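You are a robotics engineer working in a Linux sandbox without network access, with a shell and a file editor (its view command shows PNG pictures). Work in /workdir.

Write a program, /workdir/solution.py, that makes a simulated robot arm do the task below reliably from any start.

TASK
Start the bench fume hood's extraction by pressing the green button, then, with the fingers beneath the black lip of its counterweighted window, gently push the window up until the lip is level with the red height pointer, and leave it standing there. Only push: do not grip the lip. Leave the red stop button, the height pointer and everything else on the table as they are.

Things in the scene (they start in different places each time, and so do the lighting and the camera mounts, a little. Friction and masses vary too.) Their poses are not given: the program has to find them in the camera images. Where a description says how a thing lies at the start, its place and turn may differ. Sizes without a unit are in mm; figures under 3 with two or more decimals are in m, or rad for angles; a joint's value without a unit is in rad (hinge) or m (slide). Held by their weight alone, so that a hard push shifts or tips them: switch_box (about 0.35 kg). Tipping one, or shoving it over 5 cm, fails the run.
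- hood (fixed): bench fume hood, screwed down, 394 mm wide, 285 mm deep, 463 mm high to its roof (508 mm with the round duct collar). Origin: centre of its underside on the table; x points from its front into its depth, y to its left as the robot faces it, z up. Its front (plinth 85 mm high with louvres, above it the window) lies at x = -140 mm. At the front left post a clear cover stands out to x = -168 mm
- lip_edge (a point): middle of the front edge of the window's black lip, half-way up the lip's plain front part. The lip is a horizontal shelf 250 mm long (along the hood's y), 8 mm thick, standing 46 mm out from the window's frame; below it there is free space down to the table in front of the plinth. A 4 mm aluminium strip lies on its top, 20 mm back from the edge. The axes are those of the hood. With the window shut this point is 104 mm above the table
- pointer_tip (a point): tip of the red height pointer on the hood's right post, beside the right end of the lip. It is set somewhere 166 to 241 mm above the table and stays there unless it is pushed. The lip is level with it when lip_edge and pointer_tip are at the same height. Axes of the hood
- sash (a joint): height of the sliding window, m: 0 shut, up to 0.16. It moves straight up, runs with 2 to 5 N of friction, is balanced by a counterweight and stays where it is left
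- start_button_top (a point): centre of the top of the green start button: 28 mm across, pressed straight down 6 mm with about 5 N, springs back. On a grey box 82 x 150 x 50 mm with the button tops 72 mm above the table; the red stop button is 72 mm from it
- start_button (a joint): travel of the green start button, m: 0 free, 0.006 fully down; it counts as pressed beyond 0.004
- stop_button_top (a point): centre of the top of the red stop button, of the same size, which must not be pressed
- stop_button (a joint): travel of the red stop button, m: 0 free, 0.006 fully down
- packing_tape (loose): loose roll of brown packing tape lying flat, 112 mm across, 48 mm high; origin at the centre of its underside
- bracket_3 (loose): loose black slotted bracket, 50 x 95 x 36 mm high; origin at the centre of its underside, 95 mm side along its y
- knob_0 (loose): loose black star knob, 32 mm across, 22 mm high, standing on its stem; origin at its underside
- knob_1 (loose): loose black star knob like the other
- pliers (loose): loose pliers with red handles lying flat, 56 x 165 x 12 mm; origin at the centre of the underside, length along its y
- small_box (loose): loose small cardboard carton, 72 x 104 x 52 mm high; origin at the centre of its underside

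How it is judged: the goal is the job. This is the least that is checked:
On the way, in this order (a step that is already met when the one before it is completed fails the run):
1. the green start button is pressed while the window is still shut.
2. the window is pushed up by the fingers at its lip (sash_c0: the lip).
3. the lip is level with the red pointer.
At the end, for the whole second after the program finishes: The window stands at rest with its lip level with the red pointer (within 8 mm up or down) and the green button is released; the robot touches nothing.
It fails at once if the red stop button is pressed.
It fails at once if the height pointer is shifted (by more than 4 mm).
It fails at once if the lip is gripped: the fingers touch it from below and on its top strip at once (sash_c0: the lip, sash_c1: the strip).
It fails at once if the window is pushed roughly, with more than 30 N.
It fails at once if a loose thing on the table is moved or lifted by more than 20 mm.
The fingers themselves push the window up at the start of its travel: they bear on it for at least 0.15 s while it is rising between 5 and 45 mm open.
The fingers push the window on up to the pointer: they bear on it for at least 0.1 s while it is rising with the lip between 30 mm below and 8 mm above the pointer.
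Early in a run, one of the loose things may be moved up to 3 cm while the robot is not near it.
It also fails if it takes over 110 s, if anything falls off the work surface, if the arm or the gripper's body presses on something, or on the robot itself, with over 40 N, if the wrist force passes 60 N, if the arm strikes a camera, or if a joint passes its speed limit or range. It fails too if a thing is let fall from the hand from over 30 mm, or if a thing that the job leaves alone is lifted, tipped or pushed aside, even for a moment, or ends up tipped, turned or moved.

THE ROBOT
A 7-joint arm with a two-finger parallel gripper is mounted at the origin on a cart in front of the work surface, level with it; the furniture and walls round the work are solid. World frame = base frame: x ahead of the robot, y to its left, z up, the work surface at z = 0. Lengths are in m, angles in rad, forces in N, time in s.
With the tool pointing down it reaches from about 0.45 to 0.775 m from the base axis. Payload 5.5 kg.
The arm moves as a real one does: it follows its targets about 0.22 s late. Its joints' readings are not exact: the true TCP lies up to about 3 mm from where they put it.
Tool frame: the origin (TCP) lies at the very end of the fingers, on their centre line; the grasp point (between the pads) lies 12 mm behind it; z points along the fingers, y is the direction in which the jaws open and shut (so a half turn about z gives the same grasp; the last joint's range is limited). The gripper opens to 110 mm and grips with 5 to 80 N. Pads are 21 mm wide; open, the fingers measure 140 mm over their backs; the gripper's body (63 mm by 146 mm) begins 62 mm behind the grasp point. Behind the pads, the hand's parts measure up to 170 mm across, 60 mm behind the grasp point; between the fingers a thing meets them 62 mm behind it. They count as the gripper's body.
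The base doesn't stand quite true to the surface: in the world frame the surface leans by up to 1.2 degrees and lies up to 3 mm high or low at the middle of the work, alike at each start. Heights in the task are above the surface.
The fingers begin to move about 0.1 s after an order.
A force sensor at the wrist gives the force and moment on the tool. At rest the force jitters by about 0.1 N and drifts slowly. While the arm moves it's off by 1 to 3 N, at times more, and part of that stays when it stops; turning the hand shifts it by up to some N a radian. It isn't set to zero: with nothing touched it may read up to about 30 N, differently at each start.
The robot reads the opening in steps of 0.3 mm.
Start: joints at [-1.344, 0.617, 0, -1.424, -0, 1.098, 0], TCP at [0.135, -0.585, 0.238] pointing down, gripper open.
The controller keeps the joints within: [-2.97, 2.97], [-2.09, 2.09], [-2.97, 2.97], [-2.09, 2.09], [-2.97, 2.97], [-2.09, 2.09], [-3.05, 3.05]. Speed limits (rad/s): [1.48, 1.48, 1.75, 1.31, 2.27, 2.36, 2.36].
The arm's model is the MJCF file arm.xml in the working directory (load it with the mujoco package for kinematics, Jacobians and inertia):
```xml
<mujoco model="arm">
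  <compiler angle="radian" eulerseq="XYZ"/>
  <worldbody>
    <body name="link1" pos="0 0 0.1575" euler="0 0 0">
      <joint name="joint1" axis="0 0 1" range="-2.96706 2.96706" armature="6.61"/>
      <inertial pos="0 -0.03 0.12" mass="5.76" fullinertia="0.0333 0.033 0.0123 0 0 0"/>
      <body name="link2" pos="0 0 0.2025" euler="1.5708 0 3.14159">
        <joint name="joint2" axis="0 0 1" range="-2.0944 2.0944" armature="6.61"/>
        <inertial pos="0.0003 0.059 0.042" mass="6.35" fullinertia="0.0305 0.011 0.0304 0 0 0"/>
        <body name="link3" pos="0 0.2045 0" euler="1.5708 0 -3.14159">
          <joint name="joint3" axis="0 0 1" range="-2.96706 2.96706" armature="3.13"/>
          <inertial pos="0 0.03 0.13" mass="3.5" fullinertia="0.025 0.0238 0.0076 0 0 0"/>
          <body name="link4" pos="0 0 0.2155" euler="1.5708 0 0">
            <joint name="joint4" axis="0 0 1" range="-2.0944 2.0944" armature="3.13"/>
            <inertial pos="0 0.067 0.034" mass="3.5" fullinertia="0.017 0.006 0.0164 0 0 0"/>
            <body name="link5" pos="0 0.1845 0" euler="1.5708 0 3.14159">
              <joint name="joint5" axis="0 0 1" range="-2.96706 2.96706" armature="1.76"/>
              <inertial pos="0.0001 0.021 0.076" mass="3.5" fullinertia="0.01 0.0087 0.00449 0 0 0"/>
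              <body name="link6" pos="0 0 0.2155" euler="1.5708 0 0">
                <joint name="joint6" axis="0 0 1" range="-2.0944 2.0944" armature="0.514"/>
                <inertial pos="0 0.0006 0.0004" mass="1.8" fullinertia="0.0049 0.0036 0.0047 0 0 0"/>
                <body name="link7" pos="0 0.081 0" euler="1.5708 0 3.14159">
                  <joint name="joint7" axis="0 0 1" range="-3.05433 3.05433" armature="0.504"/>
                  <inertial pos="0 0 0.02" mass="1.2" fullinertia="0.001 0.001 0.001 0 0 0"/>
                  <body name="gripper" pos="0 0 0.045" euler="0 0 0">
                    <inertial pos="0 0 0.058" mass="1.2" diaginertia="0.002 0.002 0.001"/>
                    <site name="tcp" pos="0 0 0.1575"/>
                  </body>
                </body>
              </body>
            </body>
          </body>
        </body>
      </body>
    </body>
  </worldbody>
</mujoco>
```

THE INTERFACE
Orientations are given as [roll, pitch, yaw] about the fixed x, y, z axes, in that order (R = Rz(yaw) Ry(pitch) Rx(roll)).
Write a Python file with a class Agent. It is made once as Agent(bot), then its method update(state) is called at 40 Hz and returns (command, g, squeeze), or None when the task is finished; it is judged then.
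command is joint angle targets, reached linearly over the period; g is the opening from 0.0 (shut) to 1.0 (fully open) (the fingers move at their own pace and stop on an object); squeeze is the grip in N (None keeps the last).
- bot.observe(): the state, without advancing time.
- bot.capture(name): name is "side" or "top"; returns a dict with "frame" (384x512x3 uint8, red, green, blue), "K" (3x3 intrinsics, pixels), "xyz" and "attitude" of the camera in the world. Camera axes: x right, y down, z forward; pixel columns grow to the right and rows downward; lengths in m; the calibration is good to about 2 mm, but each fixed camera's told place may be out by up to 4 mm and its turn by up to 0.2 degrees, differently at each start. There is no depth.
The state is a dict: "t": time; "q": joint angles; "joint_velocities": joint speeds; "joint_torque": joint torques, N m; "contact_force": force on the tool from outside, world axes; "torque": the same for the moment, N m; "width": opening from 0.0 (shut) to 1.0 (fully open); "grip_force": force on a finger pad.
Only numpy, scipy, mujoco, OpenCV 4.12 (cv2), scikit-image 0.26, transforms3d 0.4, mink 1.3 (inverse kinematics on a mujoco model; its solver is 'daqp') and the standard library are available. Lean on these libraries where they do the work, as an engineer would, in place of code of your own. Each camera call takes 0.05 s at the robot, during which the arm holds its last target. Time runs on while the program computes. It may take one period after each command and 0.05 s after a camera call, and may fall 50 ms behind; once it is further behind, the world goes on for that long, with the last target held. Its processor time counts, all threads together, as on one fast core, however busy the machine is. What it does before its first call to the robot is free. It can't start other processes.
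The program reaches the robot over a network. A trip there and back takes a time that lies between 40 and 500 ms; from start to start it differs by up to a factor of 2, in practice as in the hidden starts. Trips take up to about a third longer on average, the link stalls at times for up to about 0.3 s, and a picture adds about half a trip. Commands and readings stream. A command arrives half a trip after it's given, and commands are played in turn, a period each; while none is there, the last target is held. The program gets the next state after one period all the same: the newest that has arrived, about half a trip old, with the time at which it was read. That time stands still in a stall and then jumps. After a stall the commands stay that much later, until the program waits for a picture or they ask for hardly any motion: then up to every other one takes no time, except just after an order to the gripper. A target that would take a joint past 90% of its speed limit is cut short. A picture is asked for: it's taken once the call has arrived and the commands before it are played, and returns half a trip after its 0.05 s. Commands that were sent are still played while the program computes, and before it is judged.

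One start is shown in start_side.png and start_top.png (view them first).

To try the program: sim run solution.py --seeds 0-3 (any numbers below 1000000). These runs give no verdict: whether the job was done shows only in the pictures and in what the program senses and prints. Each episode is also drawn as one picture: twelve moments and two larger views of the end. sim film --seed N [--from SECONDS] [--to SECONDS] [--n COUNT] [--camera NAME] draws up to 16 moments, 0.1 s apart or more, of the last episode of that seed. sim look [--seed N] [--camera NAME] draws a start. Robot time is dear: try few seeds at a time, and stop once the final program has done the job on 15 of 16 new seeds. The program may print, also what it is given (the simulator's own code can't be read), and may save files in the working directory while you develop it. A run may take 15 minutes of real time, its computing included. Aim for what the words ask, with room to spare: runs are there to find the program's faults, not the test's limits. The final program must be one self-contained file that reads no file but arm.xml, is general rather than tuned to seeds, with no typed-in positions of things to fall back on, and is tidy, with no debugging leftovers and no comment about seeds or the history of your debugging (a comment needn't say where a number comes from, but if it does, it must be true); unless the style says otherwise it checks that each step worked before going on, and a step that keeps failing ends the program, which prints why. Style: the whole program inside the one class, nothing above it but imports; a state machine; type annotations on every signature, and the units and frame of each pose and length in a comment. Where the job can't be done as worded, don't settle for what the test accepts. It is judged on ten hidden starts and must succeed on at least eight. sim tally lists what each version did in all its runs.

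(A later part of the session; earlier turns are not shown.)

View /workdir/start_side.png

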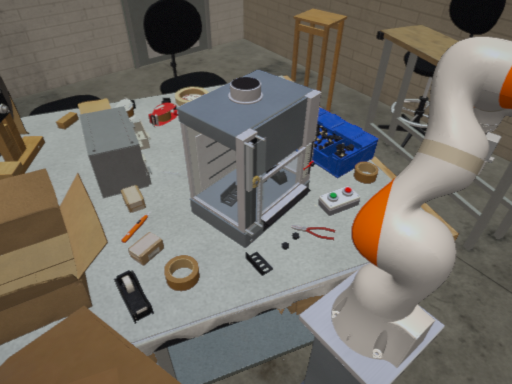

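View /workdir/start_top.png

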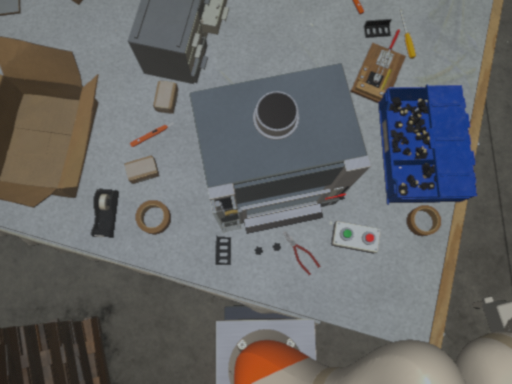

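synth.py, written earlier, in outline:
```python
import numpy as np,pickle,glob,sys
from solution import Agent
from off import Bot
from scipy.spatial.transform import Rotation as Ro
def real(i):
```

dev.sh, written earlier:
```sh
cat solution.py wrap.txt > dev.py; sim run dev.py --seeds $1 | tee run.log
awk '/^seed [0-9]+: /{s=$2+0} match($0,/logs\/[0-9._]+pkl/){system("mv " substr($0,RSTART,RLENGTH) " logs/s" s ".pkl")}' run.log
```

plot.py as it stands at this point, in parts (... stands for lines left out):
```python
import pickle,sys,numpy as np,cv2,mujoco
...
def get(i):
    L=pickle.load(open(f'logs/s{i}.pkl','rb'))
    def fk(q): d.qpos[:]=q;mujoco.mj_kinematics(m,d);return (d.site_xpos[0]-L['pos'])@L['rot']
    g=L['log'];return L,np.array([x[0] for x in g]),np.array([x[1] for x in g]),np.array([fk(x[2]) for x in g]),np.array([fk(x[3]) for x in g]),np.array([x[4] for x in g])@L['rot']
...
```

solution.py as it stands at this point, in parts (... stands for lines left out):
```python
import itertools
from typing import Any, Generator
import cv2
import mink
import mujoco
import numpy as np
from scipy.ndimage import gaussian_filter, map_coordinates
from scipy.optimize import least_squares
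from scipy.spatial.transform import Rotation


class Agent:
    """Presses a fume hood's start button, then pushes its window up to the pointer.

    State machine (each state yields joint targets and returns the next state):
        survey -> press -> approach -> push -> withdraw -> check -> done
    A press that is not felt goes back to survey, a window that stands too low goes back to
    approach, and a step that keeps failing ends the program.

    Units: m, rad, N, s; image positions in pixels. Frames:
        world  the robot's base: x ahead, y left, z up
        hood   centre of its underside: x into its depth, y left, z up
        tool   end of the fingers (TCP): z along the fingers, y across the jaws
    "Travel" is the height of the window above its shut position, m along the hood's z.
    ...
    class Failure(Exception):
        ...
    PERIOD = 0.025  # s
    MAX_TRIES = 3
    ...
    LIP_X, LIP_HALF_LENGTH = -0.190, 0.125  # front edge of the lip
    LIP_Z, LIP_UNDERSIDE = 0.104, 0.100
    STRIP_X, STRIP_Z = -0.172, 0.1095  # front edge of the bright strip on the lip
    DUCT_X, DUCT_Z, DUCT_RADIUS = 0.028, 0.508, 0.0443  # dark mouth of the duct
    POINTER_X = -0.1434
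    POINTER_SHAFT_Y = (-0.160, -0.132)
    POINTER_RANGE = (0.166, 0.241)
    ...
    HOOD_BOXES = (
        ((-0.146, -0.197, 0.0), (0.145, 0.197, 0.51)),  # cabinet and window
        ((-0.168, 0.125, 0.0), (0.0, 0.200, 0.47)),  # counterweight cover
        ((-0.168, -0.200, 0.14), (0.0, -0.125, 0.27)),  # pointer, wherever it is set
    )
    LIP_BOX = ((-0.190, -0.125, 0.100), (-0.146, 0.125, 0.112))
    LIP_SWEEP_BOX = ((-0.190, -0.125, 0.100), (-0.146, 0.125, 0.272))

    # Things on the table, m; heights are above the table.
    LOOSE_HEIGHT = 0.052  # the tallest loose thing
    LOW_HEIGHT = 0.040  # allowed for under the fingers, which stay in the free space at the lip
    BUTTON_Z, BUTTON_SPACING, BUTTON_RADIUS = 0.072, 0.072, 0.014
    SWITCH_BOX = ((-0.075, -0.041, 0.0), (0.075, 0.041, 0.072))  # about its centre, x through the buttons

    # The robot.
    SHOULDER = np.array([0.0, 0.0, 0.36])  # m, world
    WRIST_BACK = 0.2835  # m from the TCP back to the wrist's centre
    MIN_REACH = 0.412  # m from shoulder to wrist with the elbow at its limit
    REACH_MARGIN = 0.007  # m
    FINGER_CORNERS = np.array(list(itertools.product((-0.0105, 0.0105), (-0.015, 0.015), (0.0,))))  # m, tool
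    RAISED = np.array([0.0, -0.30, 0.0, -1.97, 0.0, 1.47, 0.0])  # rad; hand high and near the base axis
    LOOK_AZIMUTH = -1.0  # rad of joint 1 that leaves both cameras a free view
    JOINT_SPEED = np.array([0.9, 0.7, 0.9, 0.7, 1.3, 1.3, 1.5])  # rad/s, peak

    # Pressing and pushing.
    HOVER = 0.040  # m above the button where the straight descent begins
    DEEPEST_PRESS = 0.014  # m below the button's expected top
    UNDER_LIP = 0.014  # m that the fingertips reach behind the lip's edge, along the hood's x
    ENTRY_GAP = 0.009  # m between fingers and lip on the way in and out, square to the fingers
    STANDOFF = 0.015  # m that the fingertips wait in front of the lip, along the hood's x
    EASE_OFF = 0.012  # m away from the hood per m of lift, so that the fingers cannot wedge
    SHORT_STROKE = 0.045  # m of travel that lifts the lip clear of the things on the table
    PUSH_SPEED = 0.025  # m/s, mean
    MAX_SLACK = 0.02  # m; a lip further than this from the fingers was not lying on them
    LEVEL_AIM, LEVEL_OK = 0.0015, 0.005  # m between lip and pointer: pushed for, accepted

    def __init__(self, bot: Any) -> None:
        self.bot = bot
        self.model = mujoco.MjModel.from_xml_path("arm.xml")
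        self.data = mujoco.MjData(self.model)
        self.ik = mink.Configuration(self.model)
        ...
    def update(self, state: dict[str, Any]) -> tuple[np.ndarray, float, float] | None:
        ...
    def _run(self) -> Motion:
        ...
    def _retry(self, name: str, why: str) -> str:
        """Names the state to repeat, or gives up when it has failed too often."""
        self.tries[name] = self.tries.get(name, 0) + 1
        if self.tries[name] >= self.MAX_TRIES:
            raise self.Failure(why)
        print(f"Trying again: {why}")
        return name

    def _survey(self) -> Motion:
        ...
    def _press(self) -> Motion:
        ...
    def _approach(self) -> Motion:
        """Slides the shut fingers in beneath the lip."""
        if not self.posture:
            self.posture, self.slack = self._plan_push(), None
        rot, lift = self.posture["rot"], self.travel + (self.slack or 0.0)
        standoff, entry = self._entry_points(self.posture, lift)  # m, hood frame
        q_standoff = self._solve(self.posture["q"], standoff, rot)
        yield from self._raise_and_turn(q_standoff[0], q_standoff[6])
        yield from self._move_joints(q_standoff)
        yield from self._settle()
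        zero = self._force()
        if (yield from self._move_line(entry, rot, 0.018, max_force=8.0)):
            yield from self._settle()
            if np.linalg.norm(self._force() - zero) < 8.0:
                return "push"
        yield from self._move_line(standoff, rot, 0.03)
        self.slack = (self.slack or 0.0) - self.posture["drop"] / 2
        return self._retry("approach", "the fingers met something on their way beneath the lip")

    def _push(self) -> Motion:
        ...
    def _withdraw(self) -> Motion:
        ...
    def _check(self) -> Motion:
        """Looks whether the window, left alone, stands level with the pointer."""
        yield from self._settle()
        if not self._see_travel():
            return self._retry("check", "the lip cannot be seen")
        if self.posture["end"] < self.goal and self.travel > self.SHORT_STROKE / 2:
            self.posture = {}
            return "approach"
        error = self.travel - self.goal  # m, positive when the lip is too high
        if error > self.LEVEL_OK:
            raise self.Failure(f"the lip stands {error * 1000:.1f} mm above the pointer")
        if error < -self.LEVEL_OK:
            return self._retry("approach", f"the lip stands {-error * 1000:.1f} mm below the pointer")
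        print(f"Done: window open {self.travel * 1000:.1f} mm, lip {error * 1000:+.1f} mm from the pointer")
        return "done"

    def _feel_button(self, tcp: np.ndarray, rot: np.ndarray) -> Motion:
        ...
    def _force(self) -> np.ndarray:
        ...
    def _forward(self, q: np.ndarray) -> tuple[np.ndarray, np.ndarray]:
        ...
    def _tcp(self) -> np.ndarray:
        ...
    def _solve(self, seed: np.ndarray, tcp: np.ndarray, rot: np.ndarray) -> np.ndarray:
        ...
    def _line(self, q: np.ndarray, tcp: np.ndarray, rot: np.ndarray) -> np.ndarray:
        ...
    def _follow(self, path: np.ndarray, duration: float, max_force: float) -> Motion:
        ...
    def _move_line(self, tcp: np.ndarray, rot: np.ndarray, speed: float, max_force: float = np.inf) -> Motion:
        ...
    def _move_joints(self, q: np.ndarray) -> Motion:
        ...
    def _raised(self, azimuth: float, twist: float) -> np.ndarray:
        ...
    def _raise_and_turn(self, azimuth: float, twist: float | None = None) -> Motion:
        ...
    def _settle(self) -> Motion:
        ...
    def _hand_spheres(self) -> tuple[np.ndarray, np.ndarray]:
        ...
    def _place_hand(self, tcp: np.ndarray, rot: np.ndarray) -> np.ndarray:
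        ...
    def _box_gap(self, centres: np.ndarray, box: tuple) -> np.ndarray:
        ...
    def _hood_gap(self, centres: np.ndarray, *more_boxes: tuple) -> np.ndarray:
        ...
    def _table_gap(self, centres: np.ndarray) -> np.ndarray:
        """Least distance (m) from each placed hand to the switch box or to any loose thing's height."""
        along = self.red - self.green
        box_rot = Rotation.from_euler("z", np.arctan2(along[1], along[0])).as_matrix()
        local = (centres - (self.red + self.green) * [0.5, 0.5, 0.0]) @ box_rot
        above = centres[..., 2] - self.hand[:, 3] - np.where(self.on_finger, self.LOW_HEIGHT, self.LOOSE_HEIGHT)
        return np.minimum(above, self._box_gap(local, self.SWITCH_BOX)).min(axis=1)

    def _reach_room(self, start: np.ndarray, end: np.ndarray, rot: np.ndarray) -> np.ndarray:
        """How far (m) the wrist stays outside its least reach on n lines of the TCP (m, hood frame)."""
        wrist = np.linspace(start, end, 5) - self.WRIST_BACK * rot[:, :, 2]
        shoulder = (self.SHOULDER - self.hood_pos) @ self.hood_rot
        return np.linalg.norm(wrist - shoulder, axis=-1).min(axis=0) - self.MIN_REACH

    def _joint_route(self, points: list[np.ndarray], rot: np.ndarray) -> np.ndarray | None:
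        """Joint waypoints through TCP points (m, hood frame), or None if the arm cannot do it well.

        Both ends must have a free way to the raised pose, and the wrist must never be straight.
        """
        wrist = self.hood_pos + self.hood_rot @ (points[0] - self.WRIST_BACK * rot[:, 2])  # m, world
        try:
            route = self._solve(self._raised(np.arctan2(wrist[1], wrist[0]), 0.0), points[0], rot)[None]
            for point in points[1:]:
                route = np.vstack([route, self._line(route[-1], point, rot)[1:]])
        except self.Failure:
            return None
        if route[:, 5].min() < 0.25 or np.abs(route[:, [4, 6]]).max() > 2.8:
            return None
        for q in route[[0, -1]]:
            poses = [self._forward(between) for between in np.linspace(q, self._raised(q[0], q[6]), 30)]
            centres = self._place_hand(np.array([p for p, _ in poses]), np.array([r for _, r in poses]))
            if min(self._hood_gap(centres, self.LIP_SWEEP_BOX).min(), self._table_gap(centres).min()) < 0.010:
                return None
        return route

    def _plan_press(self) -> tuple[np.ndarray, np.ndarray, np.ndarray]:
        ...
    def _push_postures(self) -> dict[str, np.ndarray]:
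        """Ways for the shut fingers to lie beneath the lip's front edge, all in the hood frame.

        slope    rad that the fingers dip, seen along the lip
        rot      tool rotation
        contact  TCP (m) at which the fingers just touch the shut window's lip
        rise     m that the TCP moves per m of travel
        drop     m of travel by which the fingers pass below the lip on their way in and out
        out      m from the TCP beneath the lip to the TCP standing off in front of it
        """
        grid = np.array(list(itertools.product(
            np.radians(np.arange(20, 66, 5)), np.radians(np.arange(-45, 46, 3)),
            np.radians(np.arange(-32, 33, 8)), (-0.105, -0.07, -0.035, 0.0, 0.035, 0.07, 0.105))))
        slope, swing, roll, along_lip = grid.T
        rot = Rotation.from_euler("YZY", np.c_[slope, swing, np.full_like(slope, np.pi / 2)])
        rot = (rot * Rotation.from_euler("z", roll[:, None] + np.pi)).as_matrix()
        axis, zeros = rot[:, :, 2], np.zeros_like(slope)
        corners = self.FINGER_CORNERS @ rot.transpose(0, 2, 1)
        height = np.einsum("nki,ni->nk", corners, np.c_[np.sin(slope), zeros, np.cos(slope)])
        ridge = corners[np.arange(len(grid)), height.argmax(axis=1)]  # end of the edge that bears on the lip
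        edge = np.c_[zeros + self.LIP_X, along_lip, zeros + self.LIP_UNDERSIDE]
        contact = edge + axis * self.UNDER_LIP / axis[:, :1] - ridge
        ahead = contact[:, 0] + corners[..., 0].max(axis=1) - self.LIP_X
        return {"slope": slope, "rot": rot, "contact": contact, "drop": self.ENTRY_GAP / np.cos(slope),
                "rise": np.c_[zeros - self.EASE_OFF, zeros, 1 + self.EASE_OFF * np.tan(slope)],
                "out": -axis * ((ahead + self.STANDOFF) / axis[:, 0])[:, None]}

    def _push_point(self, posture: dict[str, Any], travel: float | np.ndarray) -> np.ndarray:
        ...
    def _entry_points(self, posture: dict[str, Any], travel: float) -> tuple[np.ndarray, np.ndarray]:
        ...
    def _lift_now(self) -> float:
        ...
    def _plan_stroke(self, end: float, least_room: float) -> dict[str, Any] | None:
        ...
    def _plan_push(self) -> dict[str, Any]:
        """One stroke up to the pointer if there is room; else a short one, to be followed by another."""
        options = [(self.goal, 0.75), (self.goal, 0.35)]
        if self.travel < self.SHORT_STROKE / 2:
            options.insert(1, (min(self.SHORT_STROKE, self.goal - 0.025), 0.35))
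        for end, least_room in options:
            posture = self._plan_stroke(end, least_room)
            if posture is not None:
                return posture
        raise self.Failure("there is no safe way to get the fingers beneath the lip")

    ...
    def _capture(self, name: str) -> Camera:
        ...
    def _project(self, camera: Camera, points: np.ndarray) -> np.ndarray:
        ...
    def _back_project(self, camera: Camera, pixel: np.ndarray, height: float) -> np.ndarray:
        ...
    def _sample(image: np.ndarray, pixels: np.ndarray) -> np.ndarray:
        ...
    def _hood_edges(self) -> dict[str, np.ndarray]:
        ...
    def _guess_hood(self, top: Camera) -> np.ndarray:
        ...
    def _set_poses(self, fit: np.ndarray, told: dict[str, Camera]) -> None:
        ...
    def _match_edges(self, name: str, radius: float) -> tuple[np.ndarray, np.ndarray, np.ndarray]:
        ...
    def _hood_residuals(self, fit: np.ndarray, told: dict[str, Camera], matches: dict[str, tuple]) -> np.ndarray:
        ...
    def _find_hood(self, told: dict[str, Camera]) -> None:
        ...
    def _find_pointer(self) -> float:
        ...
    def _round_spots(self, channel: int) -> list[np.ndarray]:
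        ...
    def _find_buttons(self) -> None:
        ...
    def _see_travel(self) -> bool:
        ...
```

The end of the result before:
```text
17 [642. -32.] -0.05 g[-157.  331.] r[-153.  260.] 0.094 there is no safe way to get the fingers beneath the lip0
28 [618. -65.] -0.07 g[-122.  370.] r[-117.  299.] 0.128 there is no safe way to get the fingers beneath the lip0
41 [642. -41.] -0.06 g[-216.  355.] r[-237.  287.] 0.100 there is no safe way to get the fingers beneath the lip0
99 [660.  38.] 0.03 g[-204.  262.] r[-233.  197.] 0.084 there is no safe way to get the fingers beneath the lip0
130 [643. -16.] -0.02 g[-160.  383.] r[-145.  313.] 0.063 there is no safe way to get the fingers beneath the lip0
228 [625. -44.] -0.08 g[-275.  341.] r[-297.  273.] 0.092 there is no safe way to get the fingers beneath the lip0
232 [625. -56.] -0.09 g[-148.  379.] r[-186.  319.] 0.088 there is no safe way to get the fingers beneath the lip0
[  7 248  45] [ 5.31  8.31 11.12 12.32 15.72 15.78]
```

```bash
cd /workdir; cat > why.py <<'E'
from synth import *
import sys
RL=[real(i) for i in range(28)]
def tr(f,e,arg):
    if f.f_code.co_name in('_joint_route','_plan_stroke'):
        if e=='return':
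            L=f.f_locals
            if f.f_code.co_name=='_plan_stroke':
                i=L['room'].argmax();print(' stroke',L['end'],L['room'].max().round(2),np.degrees(L['ways']['slope'][i]),L['ways']['rot'][i,:,2],why[:8],len(why));why.clear()
            elif arg is None: why.append((f.f_lineno,)+((round(f.f_locals['self']._hood_gap(L['centres'],Agent.LIP_SWEEP_BOX).min()*1e3),round(f.f_locals['self']._table_gap(L['centres']).min()*1e3)) if 'centres' in L else ()))
        return tr
why=[]
sys.settrace(tr)
for k in (17,28,41,99,130,228,232):print(go((k,RL))[0])
E
OMP_NUM_THREADS=1 python why.py
```

```text
 stroke 0.09411233743202063 0.08 59.99999999999999 [ 0.39  0.63 -0.67] [] 0
 stroke 0.045 0.05 59.99999999999999 [ 0.39  0.63 -0.67] [] 0
 stroke 0.09411233743202063 0.08 59.99999999999999 [ 0.39  0.63 -0.67] [] 0
17 [642. -32.] -0.05 g[-157.  331.] r[-153.  260.] 0.094 there is no safe way to get the fingers beneath the lip0
 stroke 0.12770028330929195 0.0 20.0 [ 0.66 -0.71 -0.24] [] 0
 stroke 0.045 0.05 59.99999999999999 [ 0.39  0.63 -0.67] [] 0
 stroke 0.12770028330929195 0.0 20.0 [ 0.66 -0.71 -0.24] [] 0
28 [618. -65.] -0.07 g[-122.  370.] r[-117.  299.] 0.128 there is no safe way to get the fingers beneath the lip0
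 stroke 0.10035569260365948 0.08 59.99999999999999 [ 0.39  0.63 -0.67] [] 0
 stroke 0.045 0.19 29.999999999999996 [ 0.61 -0.71 -0.35] [] 0
 stroke 0.10035569260365948 0.08 59.99999999999999 [ 0.39  0.63 -0.67] [] 0
41 [642. -41.] -0.06 g[-216.  355.] r[-237.  287.] 0.100 there is no safe way to get the fingers beneath the lip0
 stroke 0.0835090042151849 0.13 35.0 [ 0.61 -0.67 -0.43] [] 0
 stroke 0.045 0.35 25.0 [ 0.64 -0.71 -0.3 ] [(390, 15, 9)] 1
 stroke 0.0835090042151849 0.13 35.0 [ 0.61 -0.67 -0.43] [] 0
99 [660.  38.] 0.03 g[-204.  262.] r[-233.  197.] 0.084 there is no safe way to get the fingers beneath the lip0
 stroke 0.06271128292185439 0.06 59.99999999999999 [ 0.39  0.63 -0.67] [] 0
 stroke 0.03771128292185439 0.19 29.999999999999996 [ 0.61 -0.71 -0.35] [] 0
 stroke 0.06271128292185439 0.06 59.99999999999999 [ 0.39  0.63 -0.67] [] 0
130 [643. -16.] -0.02 g[-160.  383.] r[-145.  313.] 0.063 there is no safe way to get the fingers beneath the lip0
 stroke 0.09200880458660265 0.0 20.0 [ 0.66 -0.71 -0.24] [] 0
 stroke 0.045 0.0 20.0 [ 0.66 -0.71 -0.24] [] 0
 stroke 0.09200880458660265 0.0 20.0 [ 0.66 -0.71 -0.24] [] 0
228 [625. -44.] -0.08 g[-275.  341.] r[-297.  273.] 0.092 there is no safe way to get the fingers beneath the lip0
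 stroke 0.08798366074518484 0.0 20.0 [ 0.66 -0.71 -0.24] [] 0
 stroke 0.045 0.0 20.0 [ 0.66 -0.71 -0.24] [] 0
 stroke 0.08798366074518484 0.0 20.0 [ 0.66 -0.71 -0.24] [] 0
232 [625. -56.] -0.09 g[-148.  379.] r[-186.  319.] 0.088 there is no safe way to get the fingers beneath the lip0
```

```bash
cd /workdir; python - <<'E'
s=open('solution.py').read()
def rep(a,b):
    global s
    assert s.count(a)==1,a
    s=s.replace(a,b)
a=s.index('        """Least distance (m) from each placed hand to the switch box');b=s.index('    def _reach_room')
s=s[:a]+'''        """Least distance (m) from each placed hand to the buttons or to any loose thing's height."""
        underside = centres[..., 2] - np.minimum(self.hand[:, 3], self.WRIST_DEPTH)
        gaps = [underside - np.where(self.on_finger, self.LOW_HEIGHT, self.LOOSE_HEIGHT)]
        for button in (self.green, self.red):
            beside = np.linalg.norm(centres[..., :2] - button[:2], axis=-1) - self.hand[:, 3] - self.BEZEL_RADIUS
            gaps.append(np.maximum(beside, underside - self.BUTTON_Z))
        return np.min(gaps, axis=(0, 2))

'''+s[b:]
a=s.index('    SWITCH_BOX =');b=s.index('\n',a)
s=s[:a]+"    BEZEL_RADIUS = 0.024"+s[b:]
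rep("# the tallest loose thing","# the tallest loose thing; the switch box itself is no taller")
rep("    MIN_REACH =","    WRIST_DEPTH = 0.080  # m that the wrist hangs below its centre; its bulge points sideways\n    MIN_REACH =")
rep("self._table_gap(centres).min()) < 0.010:","2 * self._table_gap(centres).min()) < 0.010:")
rep("            if min(self._hood_gap(centres, self.LIP_SWEEP_BOX).min(), 2 * self._table_gap(centres).min()) < 0.010:","            if self._hood_gap(centres, self.LIP_SWEEP_BOX).min() < 0.010 or self._table_gap(centres).min() < 0.005:")
rep("np.arange(-45, 46, 3)","np.arange(-50, 51, 2.5)")
rep("np.arange(20, 66, 5)","np.arange(20, 66, 2.5)")
rep("np.arange(-32, 33, 8)","np.arange(-30, 31, 6)")
rep("(-0.105, -0.07, -0.035, 0.0, 0.035, 0.07, 0.105)","(-0.11, -0.09, -0.05, 0.05, 0.09, 0.11)")
rep("SHORT_STROKE = 0.045","SHORT_STROKE = 0.035")
rep("(min(self.SHORT_STROKE, self.goal - 0.025), 0.35)","(self.SHORT_STROKE, 0.35)")
open('solution.py','w').write(s)
E
time OMP_NUM_THREADS=1 OPENBLAS_NUM_THREADS=1 python synth.py; OMP_NUM_THREADS=1 python why.py
```

```text
[  0 258  42] [ 6.6   8.08  9.55 12.42 13.81 15.51]
 stroke 0.09411233743202063 0.3 20.0 [ 0.6   0.77 -0.22] [] 0
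 stroke 0.035 0.54 20.0 [ 0.66  0.71 -0.24] [] 0
 stroke 0.09411233743202063 1.06 52.50000000000001 [ 0.47 -0.64 -0.61] [] 0
17 [642. -32.] -0.05 g[-157.  331.] r[-153.  260.] 0.094
 stroke 0.12770028330929195 0.32 20.0 [ 0.6   0.77 -0.22] [] 0
 stroke 0.035 0.54 20.0 [ 0.66  0.71 -0.24] [] 0
 stroke 0.12770028330929195 0.98 55.0 [ 0.44  0.64 -0.63] [] 0
28 [618. -65.] -0.07 g[-122.  370.] r[-117.  299.] 0.128
 stroke 0.10035569260365948 0.3 20.0 [ 0.6   0.77 -0.22] [] 0
 stroke 0.035 0.54 20.0 [ 0.66  0.71 -0.24] [] 0
 stroke 0.10035569260365948 1.06 52.50000000000001 [ 0.47 -0.64 -0.61] [] 0
41 [642. -41.] -0.06 g[-216.  355.] r[-237.  287.] 0.100
 stroke 0.0835090042151849 0.39 29.999999999999996 [ 0.64 -0.68 -0.37] [] 0
 stroke 0.035 0.54 20.0 [ 0.66  0.71 -0.24] [] 0
 stroke 0.0835090042151849 1.1 52.50000000000001 [ 0.47  0.64 -0.61] [] 0
99 [660.  38.] 0.03 g[-204.  262.] r[-233.  197.] 0.084
 stroke 0.06271128292185439 0.42 20.0 [ 0.63  0.74 -0.23] [] 0
 stroke 0.035 0.54 20.0 [ 0.66  0.71 -0.24] [] 0
 stroke 0.06271128292185439 1.1 52.50000000000001 [ 0.47  0.64 -0.61] [] 0
130 [643. -16.] -0.02 g[-160.  383.] r[-145.  313.] 0.063
 stroke 0.09200880458660265 0.01 27.5 [ 0.57 -0.77 -0.3 ] [] 0
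 stroke 0.035 0.4 20.0 [ 0.63  0.74 -0.23] [] 0
 stroke 0.09200880458660265 0.93 55.0 [ 0.42 -0.68 -0.6 ] [] 0
228 [625. -44.] -0.08 g[-275.  341.] r[-297.  273.] 0.092
 stroke 0.08798366074518484 0.23 20.0 [ 0.6  -0.77 -0.22] [] 0
 stroke 0.035 0.4 20.0 [ 0.63  0.74 -0.23] [] 0
 stroke 0.08798366074518484 0.93 55.0 [ 0.42 -0.68 -0.6 ] [] 0
232 [625. -56.] -0.09 g[-148.  379.] r[-186.  319.] 0.088

real	1m28.569s
user	5m29.570s
sys	0m1.708s
```

```bash
cd /workdir; for s in 7 11 18 26; do (cat solution.py wrap.txt > dev.py); done; sed -i 's/--seeds $1/--seeds "$1"/' dev.sh; bash dev.sh 7,11,18,26; python plot.py 7 11 18 26
```

View /tmp/a.png

```text
seed 7: ran (86.94 s, 1.3 s of it while the program computed)
  peaks (forces smoothed over 0.04 s; joint_speed as a share of its limit): {'wrist_N': 11.01, 'joint_speed': 0.63}
  printed:
    0.0 survey; 3.9 press; 21.6 approach; 
      hood [676.   3.  -0.] goal 85.3 end 35 slope 40 d [ 0.68 -0.46 -0.57] y 92
    33.3 push; 35.8 withdraw; 42.8 check; 
      see True lift 35.0 travel 33.5 43.6 approach; 
      hood [676.   3.  -0.] goal 85.3 end 85 slope 20 d [ 0.75 -0.61 -0.27] y 68
    54.1 push; 
      see False lift 71.7 travel 33.5 56.7 withdraw; 64.3 check; 
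      see True lift 71.7 travel 71.0 Trying again: the lip stands 14.2 mm below the pointer
    65.3 approach; 75.2 push; 
      see False lift 86.0 travel 71.0 76.8 withdraw; 84.4 check; 
      see True lift 86.0 travel 85.4 Done: window open 85.4 mm, lip +0.1 mm from the pointer
    logs/1799221658.65_1886.pkl
seed 11: ran (62.72 s, 0.5 s of it while the program computed)
  peaks (forces smoothed over 0.04 s; joint_speed as a share of its limit): {'wrist_N': 11.31, 'joint_speed': 0.63}
  printed:
    0.0 survey; 4.0 press; 18.8 approach; 
      hood [685. -57.   0.] goal 73.0 end 73 slope 22 d [ 0.78 -0.54 -0.32] y 90
    30.1 push; 
      see False lift 59.3 travel 0.0 33.4 withdraw; 40.8 check; 
      see True lift 59.3 travel 59.3 Trying again: the lip stands 13.7 mm below the pointer
    41.6 approach; 51.2 push; 
      see False lift 73.0 travel 59.3 52.8 withdraw; 60.1 check; 
      see True lift 73.0 travel 73.0 Done: window open 73.0 mm, lip +0.0 mm from the pointer
    logs/1799221598.29_1885.pkl
seed 18: ran (89.88 s, 1.09 s of it while the program computed)
  peaks (forces smoothed over 0.04 s; joint_speed as a share of its limit): {'wrist_N': 12.39, 'joint_speed': 0.63}
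  printed:
    0.0 survey; 4.0 press; 21.5 approach; 
      hood [632. -52.  -1.] goal 135.2 end 35 slope 28 d [ 0.7  -0.61 -0.37] y 89
    33.1 push; 35.7 withdraw; 43.1 check; 
      see True lift 35.0 travel 33.3 44.0 approach; 
      hood [632. -52.  -1.] goal 135.2 end 135 slope 42 d [ 0.58 -0.61 -0.54] y 83
    54.8 push; 
      see False lift 119.0 travel 33.3 59.4 withdraw; 66.7 check; 
      see True lift 119.0 travel 117.4 Trying again: the lip stands 17.8 mm below the pointer
    67.7 approach; 77.9 push; 
      see False lift 136.8 travel 117.4 79.8 withdraw; 87.1 check; 
      see True lift 136.8 travel 135.2 Done: window open 135.2 mm, lip +0.1 mm from the pointer
    logs/1799221669.76_1888.pkl
seed 26: ran (64.47 s, 0.83 s of it while the program computed)
  peaks (forces smoothed over 0.04 s; joint_speed as a share of its limit): {'wrist_N': 10.58, 'joint_speed': 0.62}
  printed:
    0.0 survey; 3.8 press; 21.3 approach; 
      hood [646.  34.  -0.] goal 123.8 end 35 slope 20 d [ 0.69  0.68 -0.25] y -87
    33.7 push; 36.1 withdraw; 41.5 check; 
      see True lift 35.0 travel 35.1 42.3 approach; 
      hood [646.  34.  -0.] goal 123.8 end 124 slope 48 d [ 0.52  0.64 -0.56] y -79
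    51.2 push; 
      see True lift 106.4 travel 107.7 
      see True lift 122.5 travel 123.8 56.8 withdraw; 62.0 check; 
      see True lift 122.5 travel 123.8 Done: window open 123.8 mm, lip +0.1 mm from the pointer
    logs/1799221620.09_1893.pkl
seed 7 drawn, picture: /workdir/pics/film_35_7.png
seed 11 drawn, picture: /workdir/pics/film_35_11.png
seed 18 drawn, picture: /workdir/pics/film_35_18.png
seed 26 drawn, picture: /workdir/pics/film_35_26.png
4 run
```

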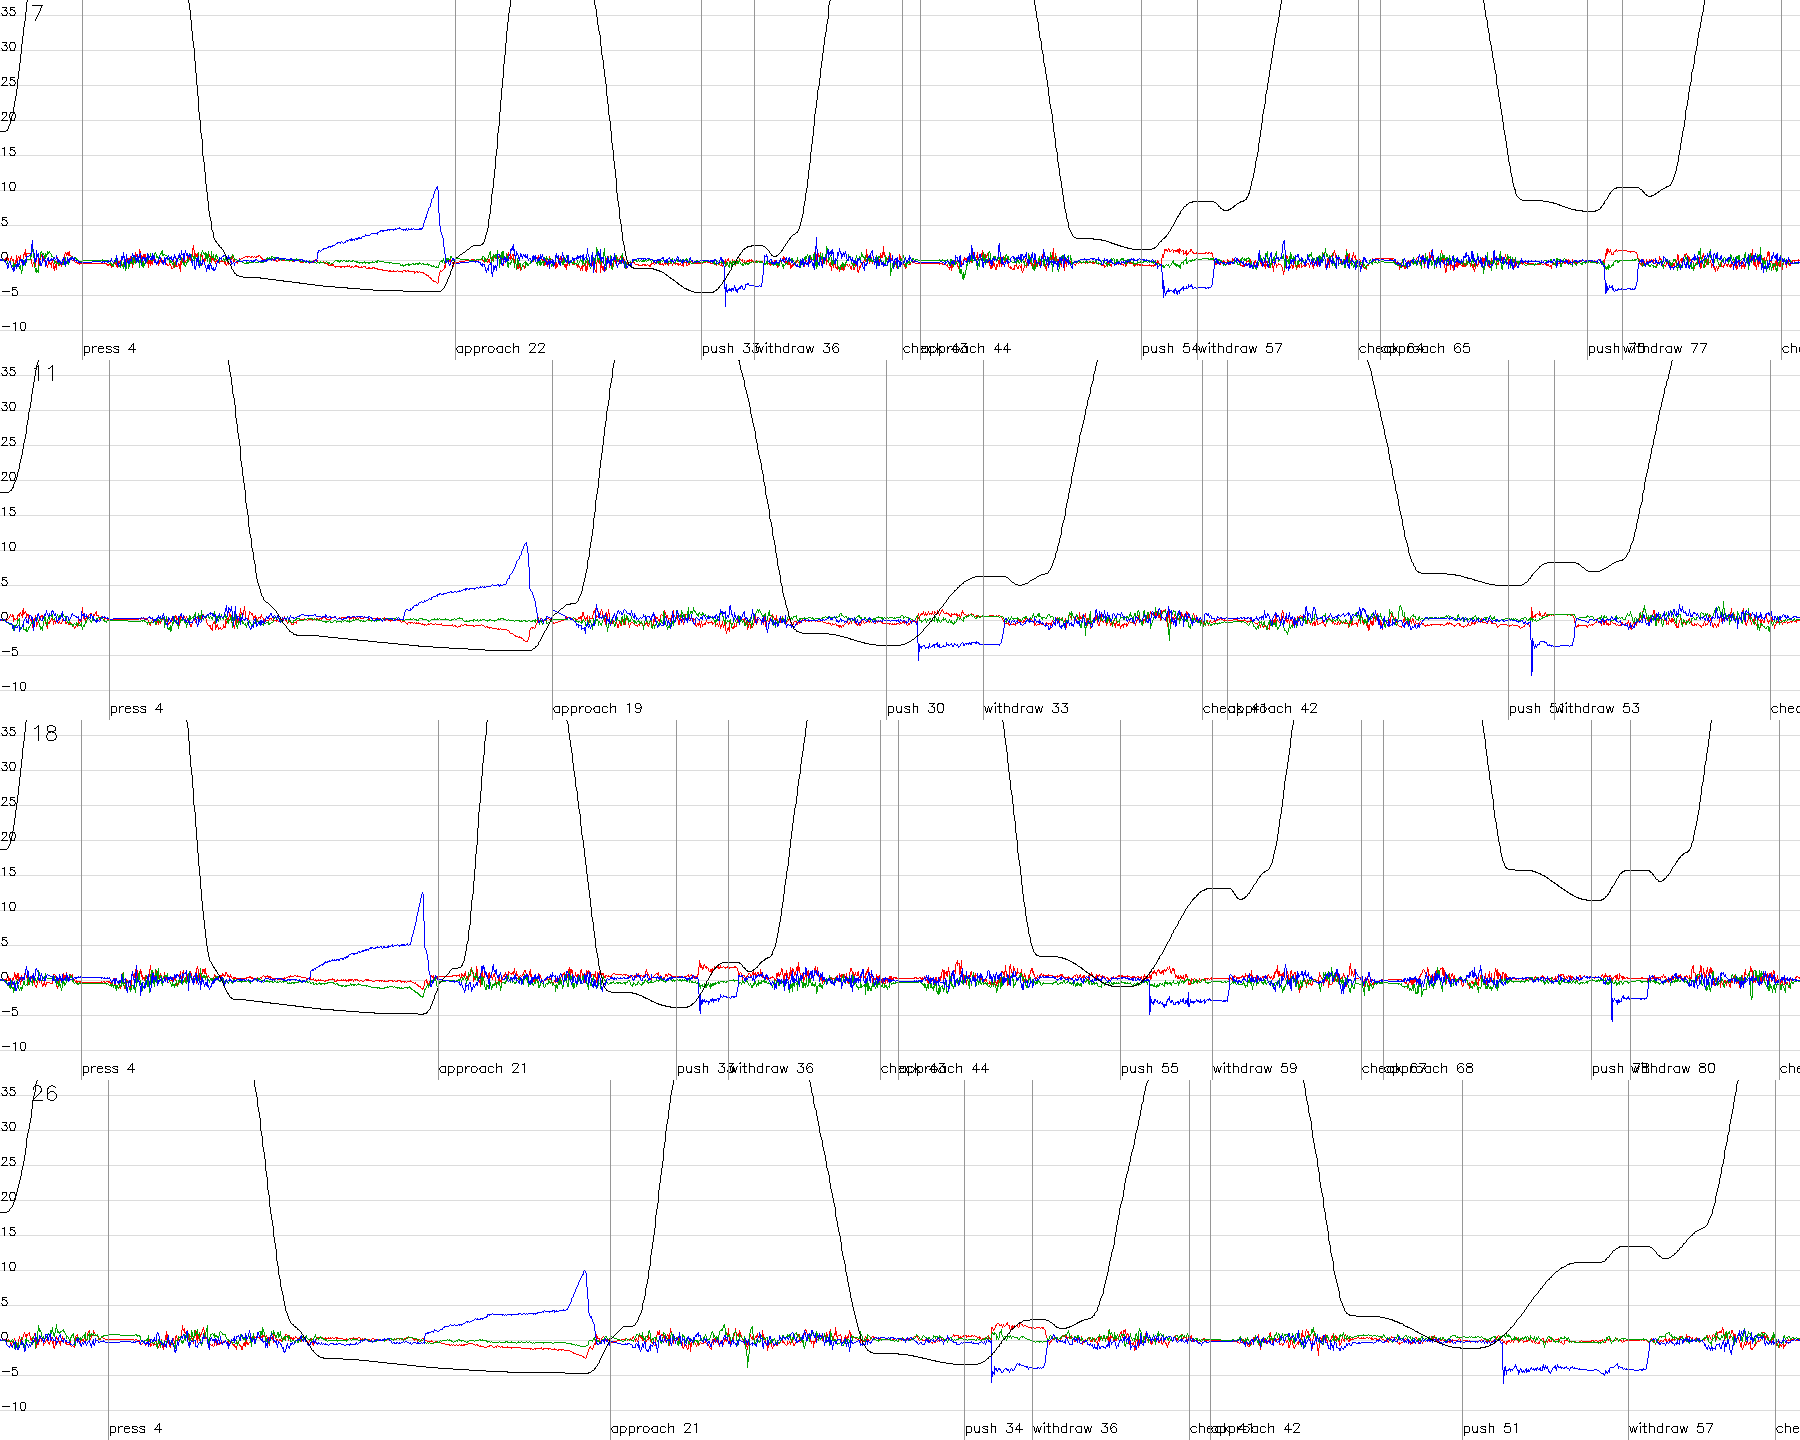

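```bash
cd /workdir; python - <<'E'
s=open('solution.py').read()
def rep(a,b):
    global s
    assert s.count(a)==1,a
    s=s.replace(a,b)
rep("self.posture, self.slack = self._plan_push(), None","self.posture = self._plan_push()")
rep("    LEVEL_AIM, LEVEL_OK = 0.0015, 0.005  # m between lip and pointer: pushed for, accepted","    LEVEL_AIM = 0.0015  # m between lip and pointer at which pushing stops\n    LEVEL_LOW, LEVEL_HIGH = 0.004, 0.007  # m that the lip may be left below and above the pointer")
rep("error > self.LEVEL_OK","error > self.LEVEL_HIGH")
rep("error < -self.LEVEL_OK","error < -self.LEVEL_LOW")
rep('''    A press that is not felt goes back to survey, a window that stands too low goes back to
    approach, and a step that keeps failing ends the program.''','''    A press that is not felt goes back to survey. A window that still stands too low goes back to
    approach, which is the usual way when the arm hides the lip while it pushes, or when the hood
    is so near that the lift takes two strokes. A step that keeps failing ends the program.''')
rep('print(f"Trying again: {why}")','print(f"Back to {name}: {why}")')
open('solution.py','w').write(s)
E
cat > diff.py <<'E'
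import pickle,sys,numpy as np,cv2
ims=[]
for i in sys.argv[1:]:
    S=[x for x in pickle.load(open(f'logs/s{i}.pkl','rb'))['shots'] if x[1]=='side'];a,b=S[0][2],S[-1][2]
    d=np.abs(a.astype(int)-b).max(2);o=b[...,::-1].copy();o=np.clip(o*1.25,0,255).astype('uint8');m=(d>25).astype('uint8')
    o=cv2.resize(o[70:350,70:390],None,fx=1.5,fy=1.5,interpolation=cv2.INTER_CUBIC);m=cv2.resize(m[70:350,70:390],None,fx=1.5,fy=1.5,interpolation=0)
    cv2.drawContours(o,cv2.findContours(cv2.dilate(m,np.ones((5,5))),cv2.RETR_EXTERNAL,cv2.CHAIN_APPROX_SIMPLE)[0],-1,(255,0,255),1);cv2.putText(o,i,(5,25),0,.8,(0,255,255),2);ims.append(o)
while len(ims)%4:ims.append(0*o)
cv2.imwrite('/tmp/d.png',np.vstack([np.hstack(ims[k:k+4]) for k in range(0,len(ims),4)]))
E
python diff.py 0 1 7 11 18 26; sim film --seed 26 --from 33 --to 57 --n 6 --camera side
```

View /tmp/d.png

```text
picture: /workdir/pics/part_0_26.png
```

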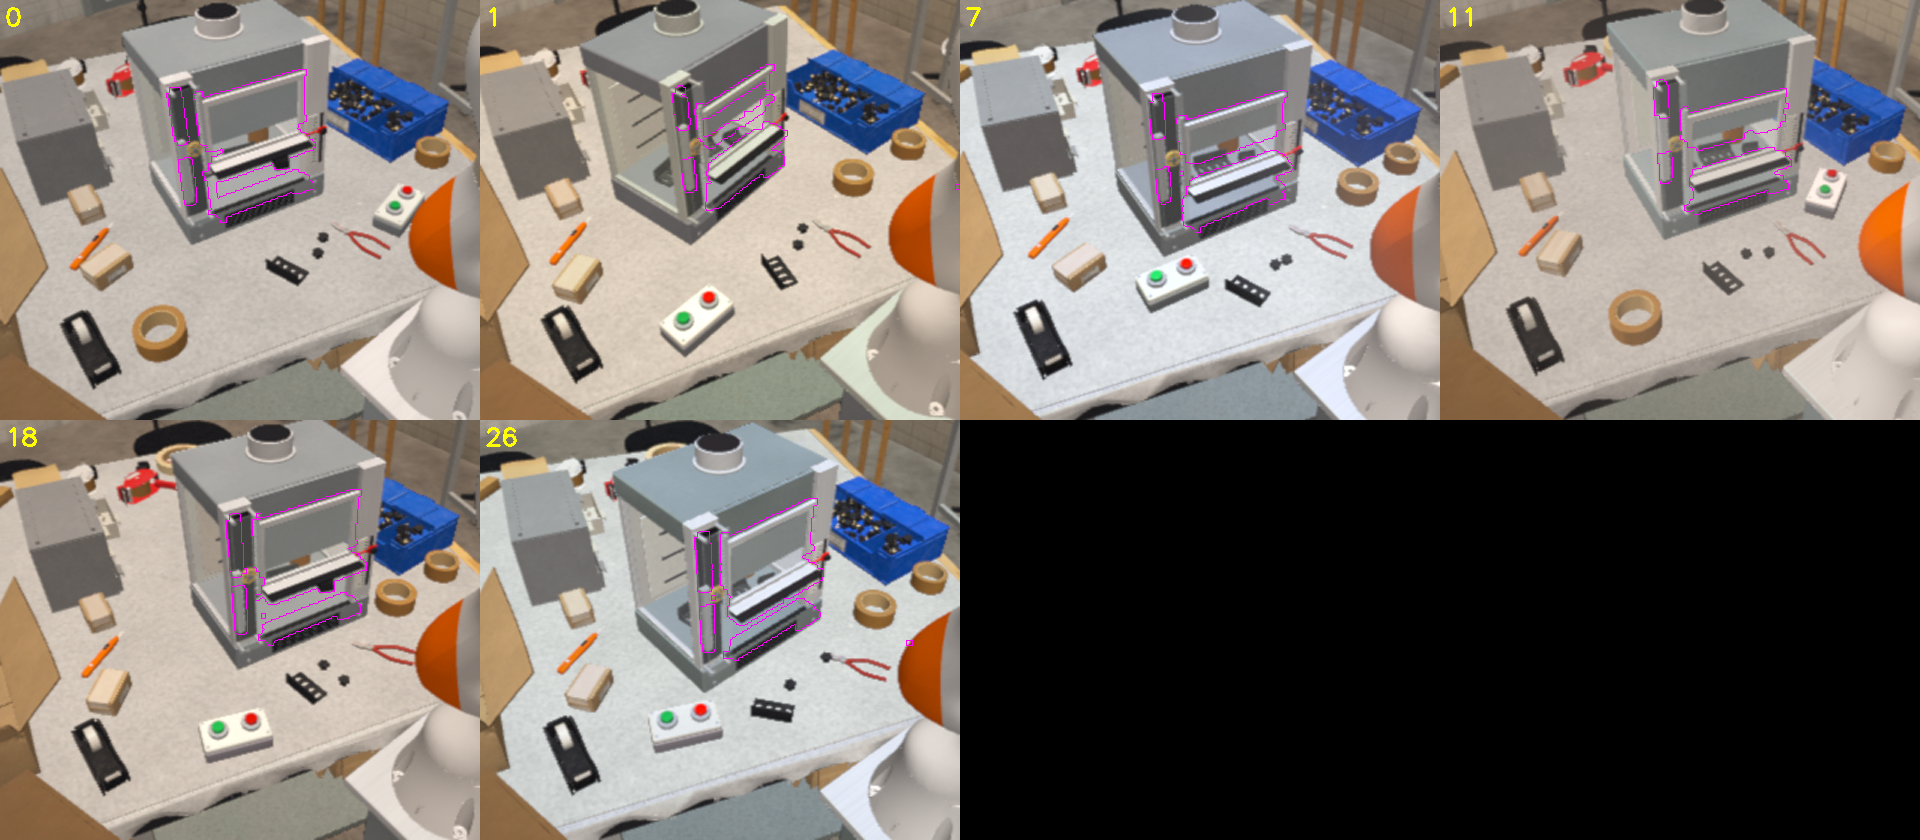

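View /workdir/pics/part_0_26.png

```bash
cd /workdir; sed -n 1,250p solution.py; awk 'length>120' solution.py
```

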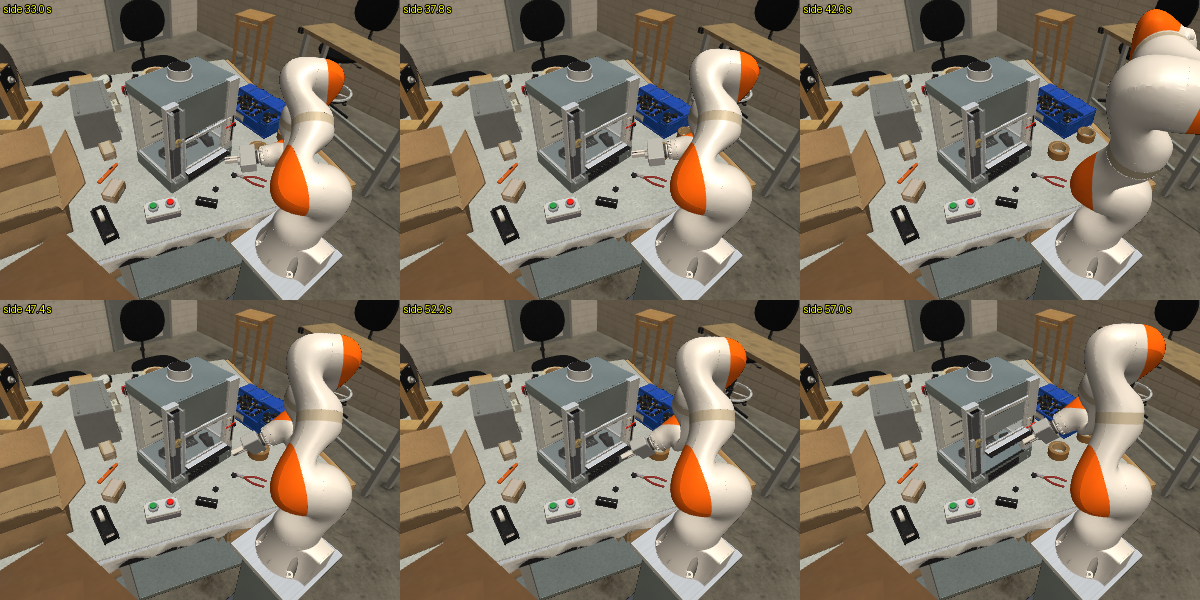

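```text
import itertools
from typing import Any, Generator

import cv2
import mink
import mujoco
import numpy as np
from scipy.ndimage import gaussian_filter, map_coordinates
from scipy.optimize import least_squares
from scipy.spatial.transform import Rotation


class Agent:
    """Presses a fume hood's start button, then pushes its window up to the pointer.

    State machine (each state yields joint targets and returns the next state):
        survey -> press -> approach -> push -> withdraw -> check -> done
    A press that is not felt goes back to survey. A window that still stands too low goes back to
    approach, which is the usual way when the arm hides the lip while it pushes, or when the hood
    is so near that the lift takes two strokes. A step that keeps failing ends the program.

    Units: m, rad, N, s; image positions in pixels. Frames:
        world  the robot's base: x ahead, y left, z up
        hood   centre of its underside: x into its depth, y left, z up
        tool   end of the fingers (TCP): z along the fingers, y across the jaws
    "Travel" is the height of the window above its shut position, m along the hood's z.
    """

    class Failure(Exception):
        """The job cannot be continued."""

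    Motion = Generator[np.ndarray, None, Any]  # yields joint targets, rad
    Camera = dict[str, np.ndarray]  # K (pixels), xyz (m, world), rot (camera to world), images

    PERIOD = 0.025  # s
    MAX_TRIES = 3

    # The hood, m in the hood frame, with the window shut.
    LIP_X, LIP_HALF_LENGTH = -0.190, 0.125  # front edge of the lip
    LIP_Z, LIP_UNDERSIDE = 0.104, 0.100
    STRIP_X, STRIP_Z = -0.172, 0.1095  # front edge of the bright strip on the lip
    DUCT_X, DUCT_Z, DUCT_RADIUS = 0.028, 0.508, 0.0443  # dark mouth of the duct
    POINTER_X = -0.1434
    POINTER_SHAFT_Y = (-0.160, -0.132)
    POINTER_RANGE = (0.166, 0.241)
    # Boxes as (lowest corner, highest corner), m in the hood frame.
    HOOD_BOXES = (
        ((-0.146, -0.197, 0.0), (0.145, 0.197, 0.51)),  # cabinet and window
        ((-0.168, 0.125, 0.0), (0.0, 0.200, 0.47)),  # counterweight cover
        ((-0.168, -0.200, 0.14), (0.0, -0.125, 0.27)),  # pointer, wherever it is set
    )
    LIP_BOX = ((-0.190, -0.125, 0.100), (-0.146, 0.125, 0.112))
    LIP_SWEEP_BOX = ((-0.190, -0.125, 0.100), (-0.146, 0.125, 0.272))

    # Things on the table, m; heights are above the table.
    LOOSE_HEIGHT = 0.052  # the tallest loose thing; the switch box itself is no taller
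    LOW_HEIGHT = 0.040  # allowed for under the fingers, which stay in the free space at the lip
    BUTTON_Z, BUTTON_SPACING, BUTTON_RADIUS = 0.072, 0.072, 0.014
    BEZEL_RADIUS = 0.024

    # The robot.
    SHOULDER = np.array([0.0, 0.0, 0.36])  # m, world
    WRIST_BACK = 0.2835  # m from the TCP back to the wrist's centre
    WRIST_DEPTH = 0.080  # m that the wrist hangs below its centre; its bulge points sideways
    MIN_REACH = 0.412  # m from shoulder to wrist with the elbow at its limit
    REACH_MARGIN = 0.007  # m
    FINGER_CORNERS = np.array(list(itertools.product((-0.0105, 0.0105), (-0.015, 0.015), (0.0,))))  # m, tool
    RAISED = np.array([0.0, -0.30, 0.0, -1.97, 0.0, 1.47, 0.0])  # rad; hand high and near the base axis
    LOOK_AZIMUTH = -1.0  # rad of joint 1 that leaves both cameras a free view
    JOINT_SPEED = np.array([0.9, 0.7, 0.9, 0.7, 1.3, 1.3, 1.5])  # rad/s, peak

    # Pressing and pushing.
    HOVER = 0.040  # m above the button where the straight descent begins
    DEEPEST_PRESS = 0.014  # m below the button's expected top
    UNDER_LIP = 0.014  # m that the fingertips reach behind the lip's edge, along the hood's x
    ENTRY_GAP = 0.009  # m between fingers and lip on the way in and out, square to the fingers
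    STANDOFF = 0.015  # m that the fingertips wait in front of the lip, along the hood's x
    EASE_OFF = 0.012  # m away from the hood per m of lift, so that the fingers cannot wedge
    SHORT_STROKE = 0.035  # m of travel that lifts the lip clear of the things on the table
    PUSH_SPEED = 0.025  # m/s, mean
    MAX_SLACK = 0.02  # m; a lip further than this from the fingers was not lying on them
    LEVEL_AIM = 0.0015  # m between lip and pointer at which pushing stops
    LEVEL_LOW, LEVEL_HIGH = 0.004, 0.007  # m that the lip may be left below and above the pointer

    def __init__(self, bot: Any) -> None:
        self.bot = bot
        self.model = mujoco.MjModel.from_xml_path("arm.xml")
        self.data = mujoco.MjData(self.model)
        self.ik = mink.Configuration(self.model)
        self.ik_limits = [mink.ConfigurationLimit(self.model, min_distance_from_limits=0.015)]
        self.tcp_task = mink.FrameTask("tcp", "site", position_cost=1.0, orientation_cost=0.3, lm_damping=0.1)
        self.elbow_task = mink.PostureTask(self.model, cost=np.array([0, 0, 0.3, 0, 0, 0, 0]))
        self.elbow_task.set_target(np.zeros(7))
        self.edges = self._hood_edges()
        self.hand, self.on_finger = self._hand_spheres()

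        self.state: dict[str, Any] = bot.observe()
        self.q = np.array(self.state["q"])  # last joint target, rad
        self.tries: dict[str, int] = {}
        self.cameras: dict[str, Agent.Camera] = {}  # poses refined against the hood
        self.hood_pos, self.hood_rot = np.zeros(3), np.eye(3)  # m, hood to world
        self.green, self.red = np.zeros(3), np.zeros(3)  # button tops, m in the hood frame
        self.goal = 0.0  # travel at which the lip is level with the pointer, m
        self.travel = 0.0  # travel last seen, m
        self.posture: dict[str, Any] = {}  # how the hand meets the lip, see _push_postures
        self.lift = 0.0  # travel the fingers have pushed to by the model, m
        self.slack: float | None = None  # lift less the travel seen, m
        self.machine = self._run()

    def update(self, state: dict[str, Any]) -> tuple[np.ndarray, float, float] | None:
        self.state = state
        target = next(self.machine, None)
        return None if target is None else (target, 0.0, 20.0)

    # ------------------------------------------------------------------ states

    def _run(self) -> Motion:
        states = {"survey": self._survey, "press": self._press, "approach": self._approach,
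                  "push": self._push, "withdraw": self._withdraw, "check": self._check}
        name = "survey"
        try:
            while name != "done":
                name = yield from states[name]()
        except self.Failure as failure:
            print(f"Stopped in state '{name}': {failure}")

    def _retry(self, name: str, why: str) -> str:
        """Names the state to repeat, or gives up when it has failed too often."""
        self.tries[name] = self.tries.get(name, 0) + 1
        if self.tries[name] >= self.MAX_TRIES:
            raise self.Failure(why)
        print(f"Back to {name}: {why}")
        return name

    def _survey(self) -> Motion:
        """Finds the hood, the pointer and the buttons."""
        yield from self._raise_and_turn(self.LOOK_AZIMUTH)
        yield from self._settle()
        try:
            self._find_hood({name: self._capture(name) for name in ("top", "side")})
            self.goal = self._find_pointer() - self.LIP_Z
            self._find_buttons()
        except self.Failure as failure:
            return self._retry("survey", str(failure))
        return "press"

    def _press(self) -> Motion:
        """Presses the green button down to its stop and lets it go."""
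        tcp, rot, q_hover = self._plan_press()  # m, hood frame
        yield from self._raise_and_turn(q_hover[0], q_hover[6])
        yield from self._move_joints(q_hover)
        pressed = yield from self._feel_button(tcp, rot)
        yield from self._move_line(tcp + [0.0, 0.0, self.HOVER], rot, 0.04)
        return "approach" if pressed else self._retry("survey", "the green button was not felt to go down")

    def _approach(self) -> Motion:
        """Slides the shut fingers in beneath the lip."""
        if not self.posture:
            self.posture = self._plan_push()
        rot, lift = self.posture["rot"], self.travel + (self.slack or 0.0)
        standoff, entry = self._entry_points(self.posture, lift)  # m, hood frame
        q_standoff = self._solve(self.posture["q"], standoff, rot)
        yield from self._raise_and_turn(q_standoff[0], q_standoff[6])
        yield from self._move_joints(q_standoff)
        yield from self._settle()
        zero = self._force()
        if (yield from self._move_line(entry, rot, 0.018, max_force=8.0)):
            yield from self._settle()
            if np.linalg.norm(self._force() - zero) < 8.0:
                return "push"
        yield from self._move_line(standoff, rot, 0.03)
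        self.slack = (self.slack or 0.0) - self.posture["drop"] / 2
        return self._retry("approach", "the fingers met something on their way beneath the lip")

    def _push(self) -> Motion:
        """Pushes up in stages, each aimed from a picture of where the last one left the lip."""
        end = self.posture["end"]  # m of travel
        for _ in range(5):
            if end < self.goal:
                self.lift = end
            elif self.slack is None:  # stop short by more than the contact's height can be out
                self.lift = end - self.posture["drop"] - 0.004
            else:
                self.lift = end + self.slack
            tcp = self._push_point(self.posture, self.lift)  # m, hood frame
            if not (yield from self._move_line(tcp, self.posture["rot"], self.PUSH_SPEED, max_force=18.0)):
                self.lift = self._lift_now()
                print("The window resists; backing off")
                break
            yield from self._settle()
            if end < self.goal or not self._see_travel() or self.slack is None:
                break
            if end - self.travel < self.LEVEL_AIM:
                break
        return "withdraw"

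    def _withdraw(self) -> Motion:
        """Drops the fingers clear of the lip and draws them out."""
        standoff, entry = self._entry_points(self.posture, self.lift)  # m, hood frame
        yield from self._move_line(entry, self.posture["rot"], 0.025)
        yield from self._move_line(standoff, self.posture["rot"], 0.04)
        yield from self._raise_and_turn(self.LOOK_AZIMUTH)
        return "check"

    def _check(self) -> Motion:
        """Looks whether the window, left alone, stands level with the pointer."""
        yield from self._settle()
        if not self._see_travel():
            return self._retry("check", "the lip cannot be seen")
        if self.posture["end"] < self.goal and self.travel > self.SHORT_STROKE / 2:
            self.posture = {}
            return "approach"
        error = self.travel - self.goal  # m, positive when the lip is too high
        if error > self.LEVEL_HIGH:
            raise self.Failure(f"the lip stands {error * 1000:.1f} mm above the pointer")
        if error < -self.LEVEL_LOW:
            return self._retry("approach", f"the lip stands {-error * 1000:.1f} mm below the pointer")
        print(f"Done: window open {self.travel * 1000:.1f} mm, lip {error * 1000:+.1f} mm from the pointer")
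        return "done"

    def _feel_button(self, tcp: np.ndarray, rot: np.ndarray) -> Motion:
        """Presses from above; tcp (m, hood frame) is where the fingers should meet the button.

        Returns whether the button gave way softly over its stroke and then came to its stop.
        """
        depth, touch = -0.008, None  # m below the expected top: commanded, and at first touch
        yield from self._move_line(tcp - [0.0, 0.0, depth], rot, 0.03)
        yield from self._settle()
        zero = self._force()
        for _ in range(int(25.0 / self.PERIOD)):
            reached = tcp[2] - self._tcp()[2]  # m below the expected top
            force = (self._force() - zero)[2]
            if force < 0.8:
                touch = None
            elif touch is None and force > 1.3:
                touch = reached
            if force > 8.0:
                return reached - touch > 0.0035
            if depth > self.DEEPEST_PRESS:
                break
            # The target is kept just ahead of the hand, which bounds the force whatever the delay.
            lead = 0.0012 if touch is None else 0.0008  # m
            near_stop = touch is not None and depth - touch > 0.005 and force > 3.0
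            speed = 0.0005 if near_stop else 0.004  # m/s
            depth = max(depth, min(depth + speed * self.PERIOD, reached + lead))
            self.q = self._solve(self.q, tcp - [0.0, 0.0, depth], rot)
            yield self.q
        return False

    # ------------------------------------------------------------------ motion
```

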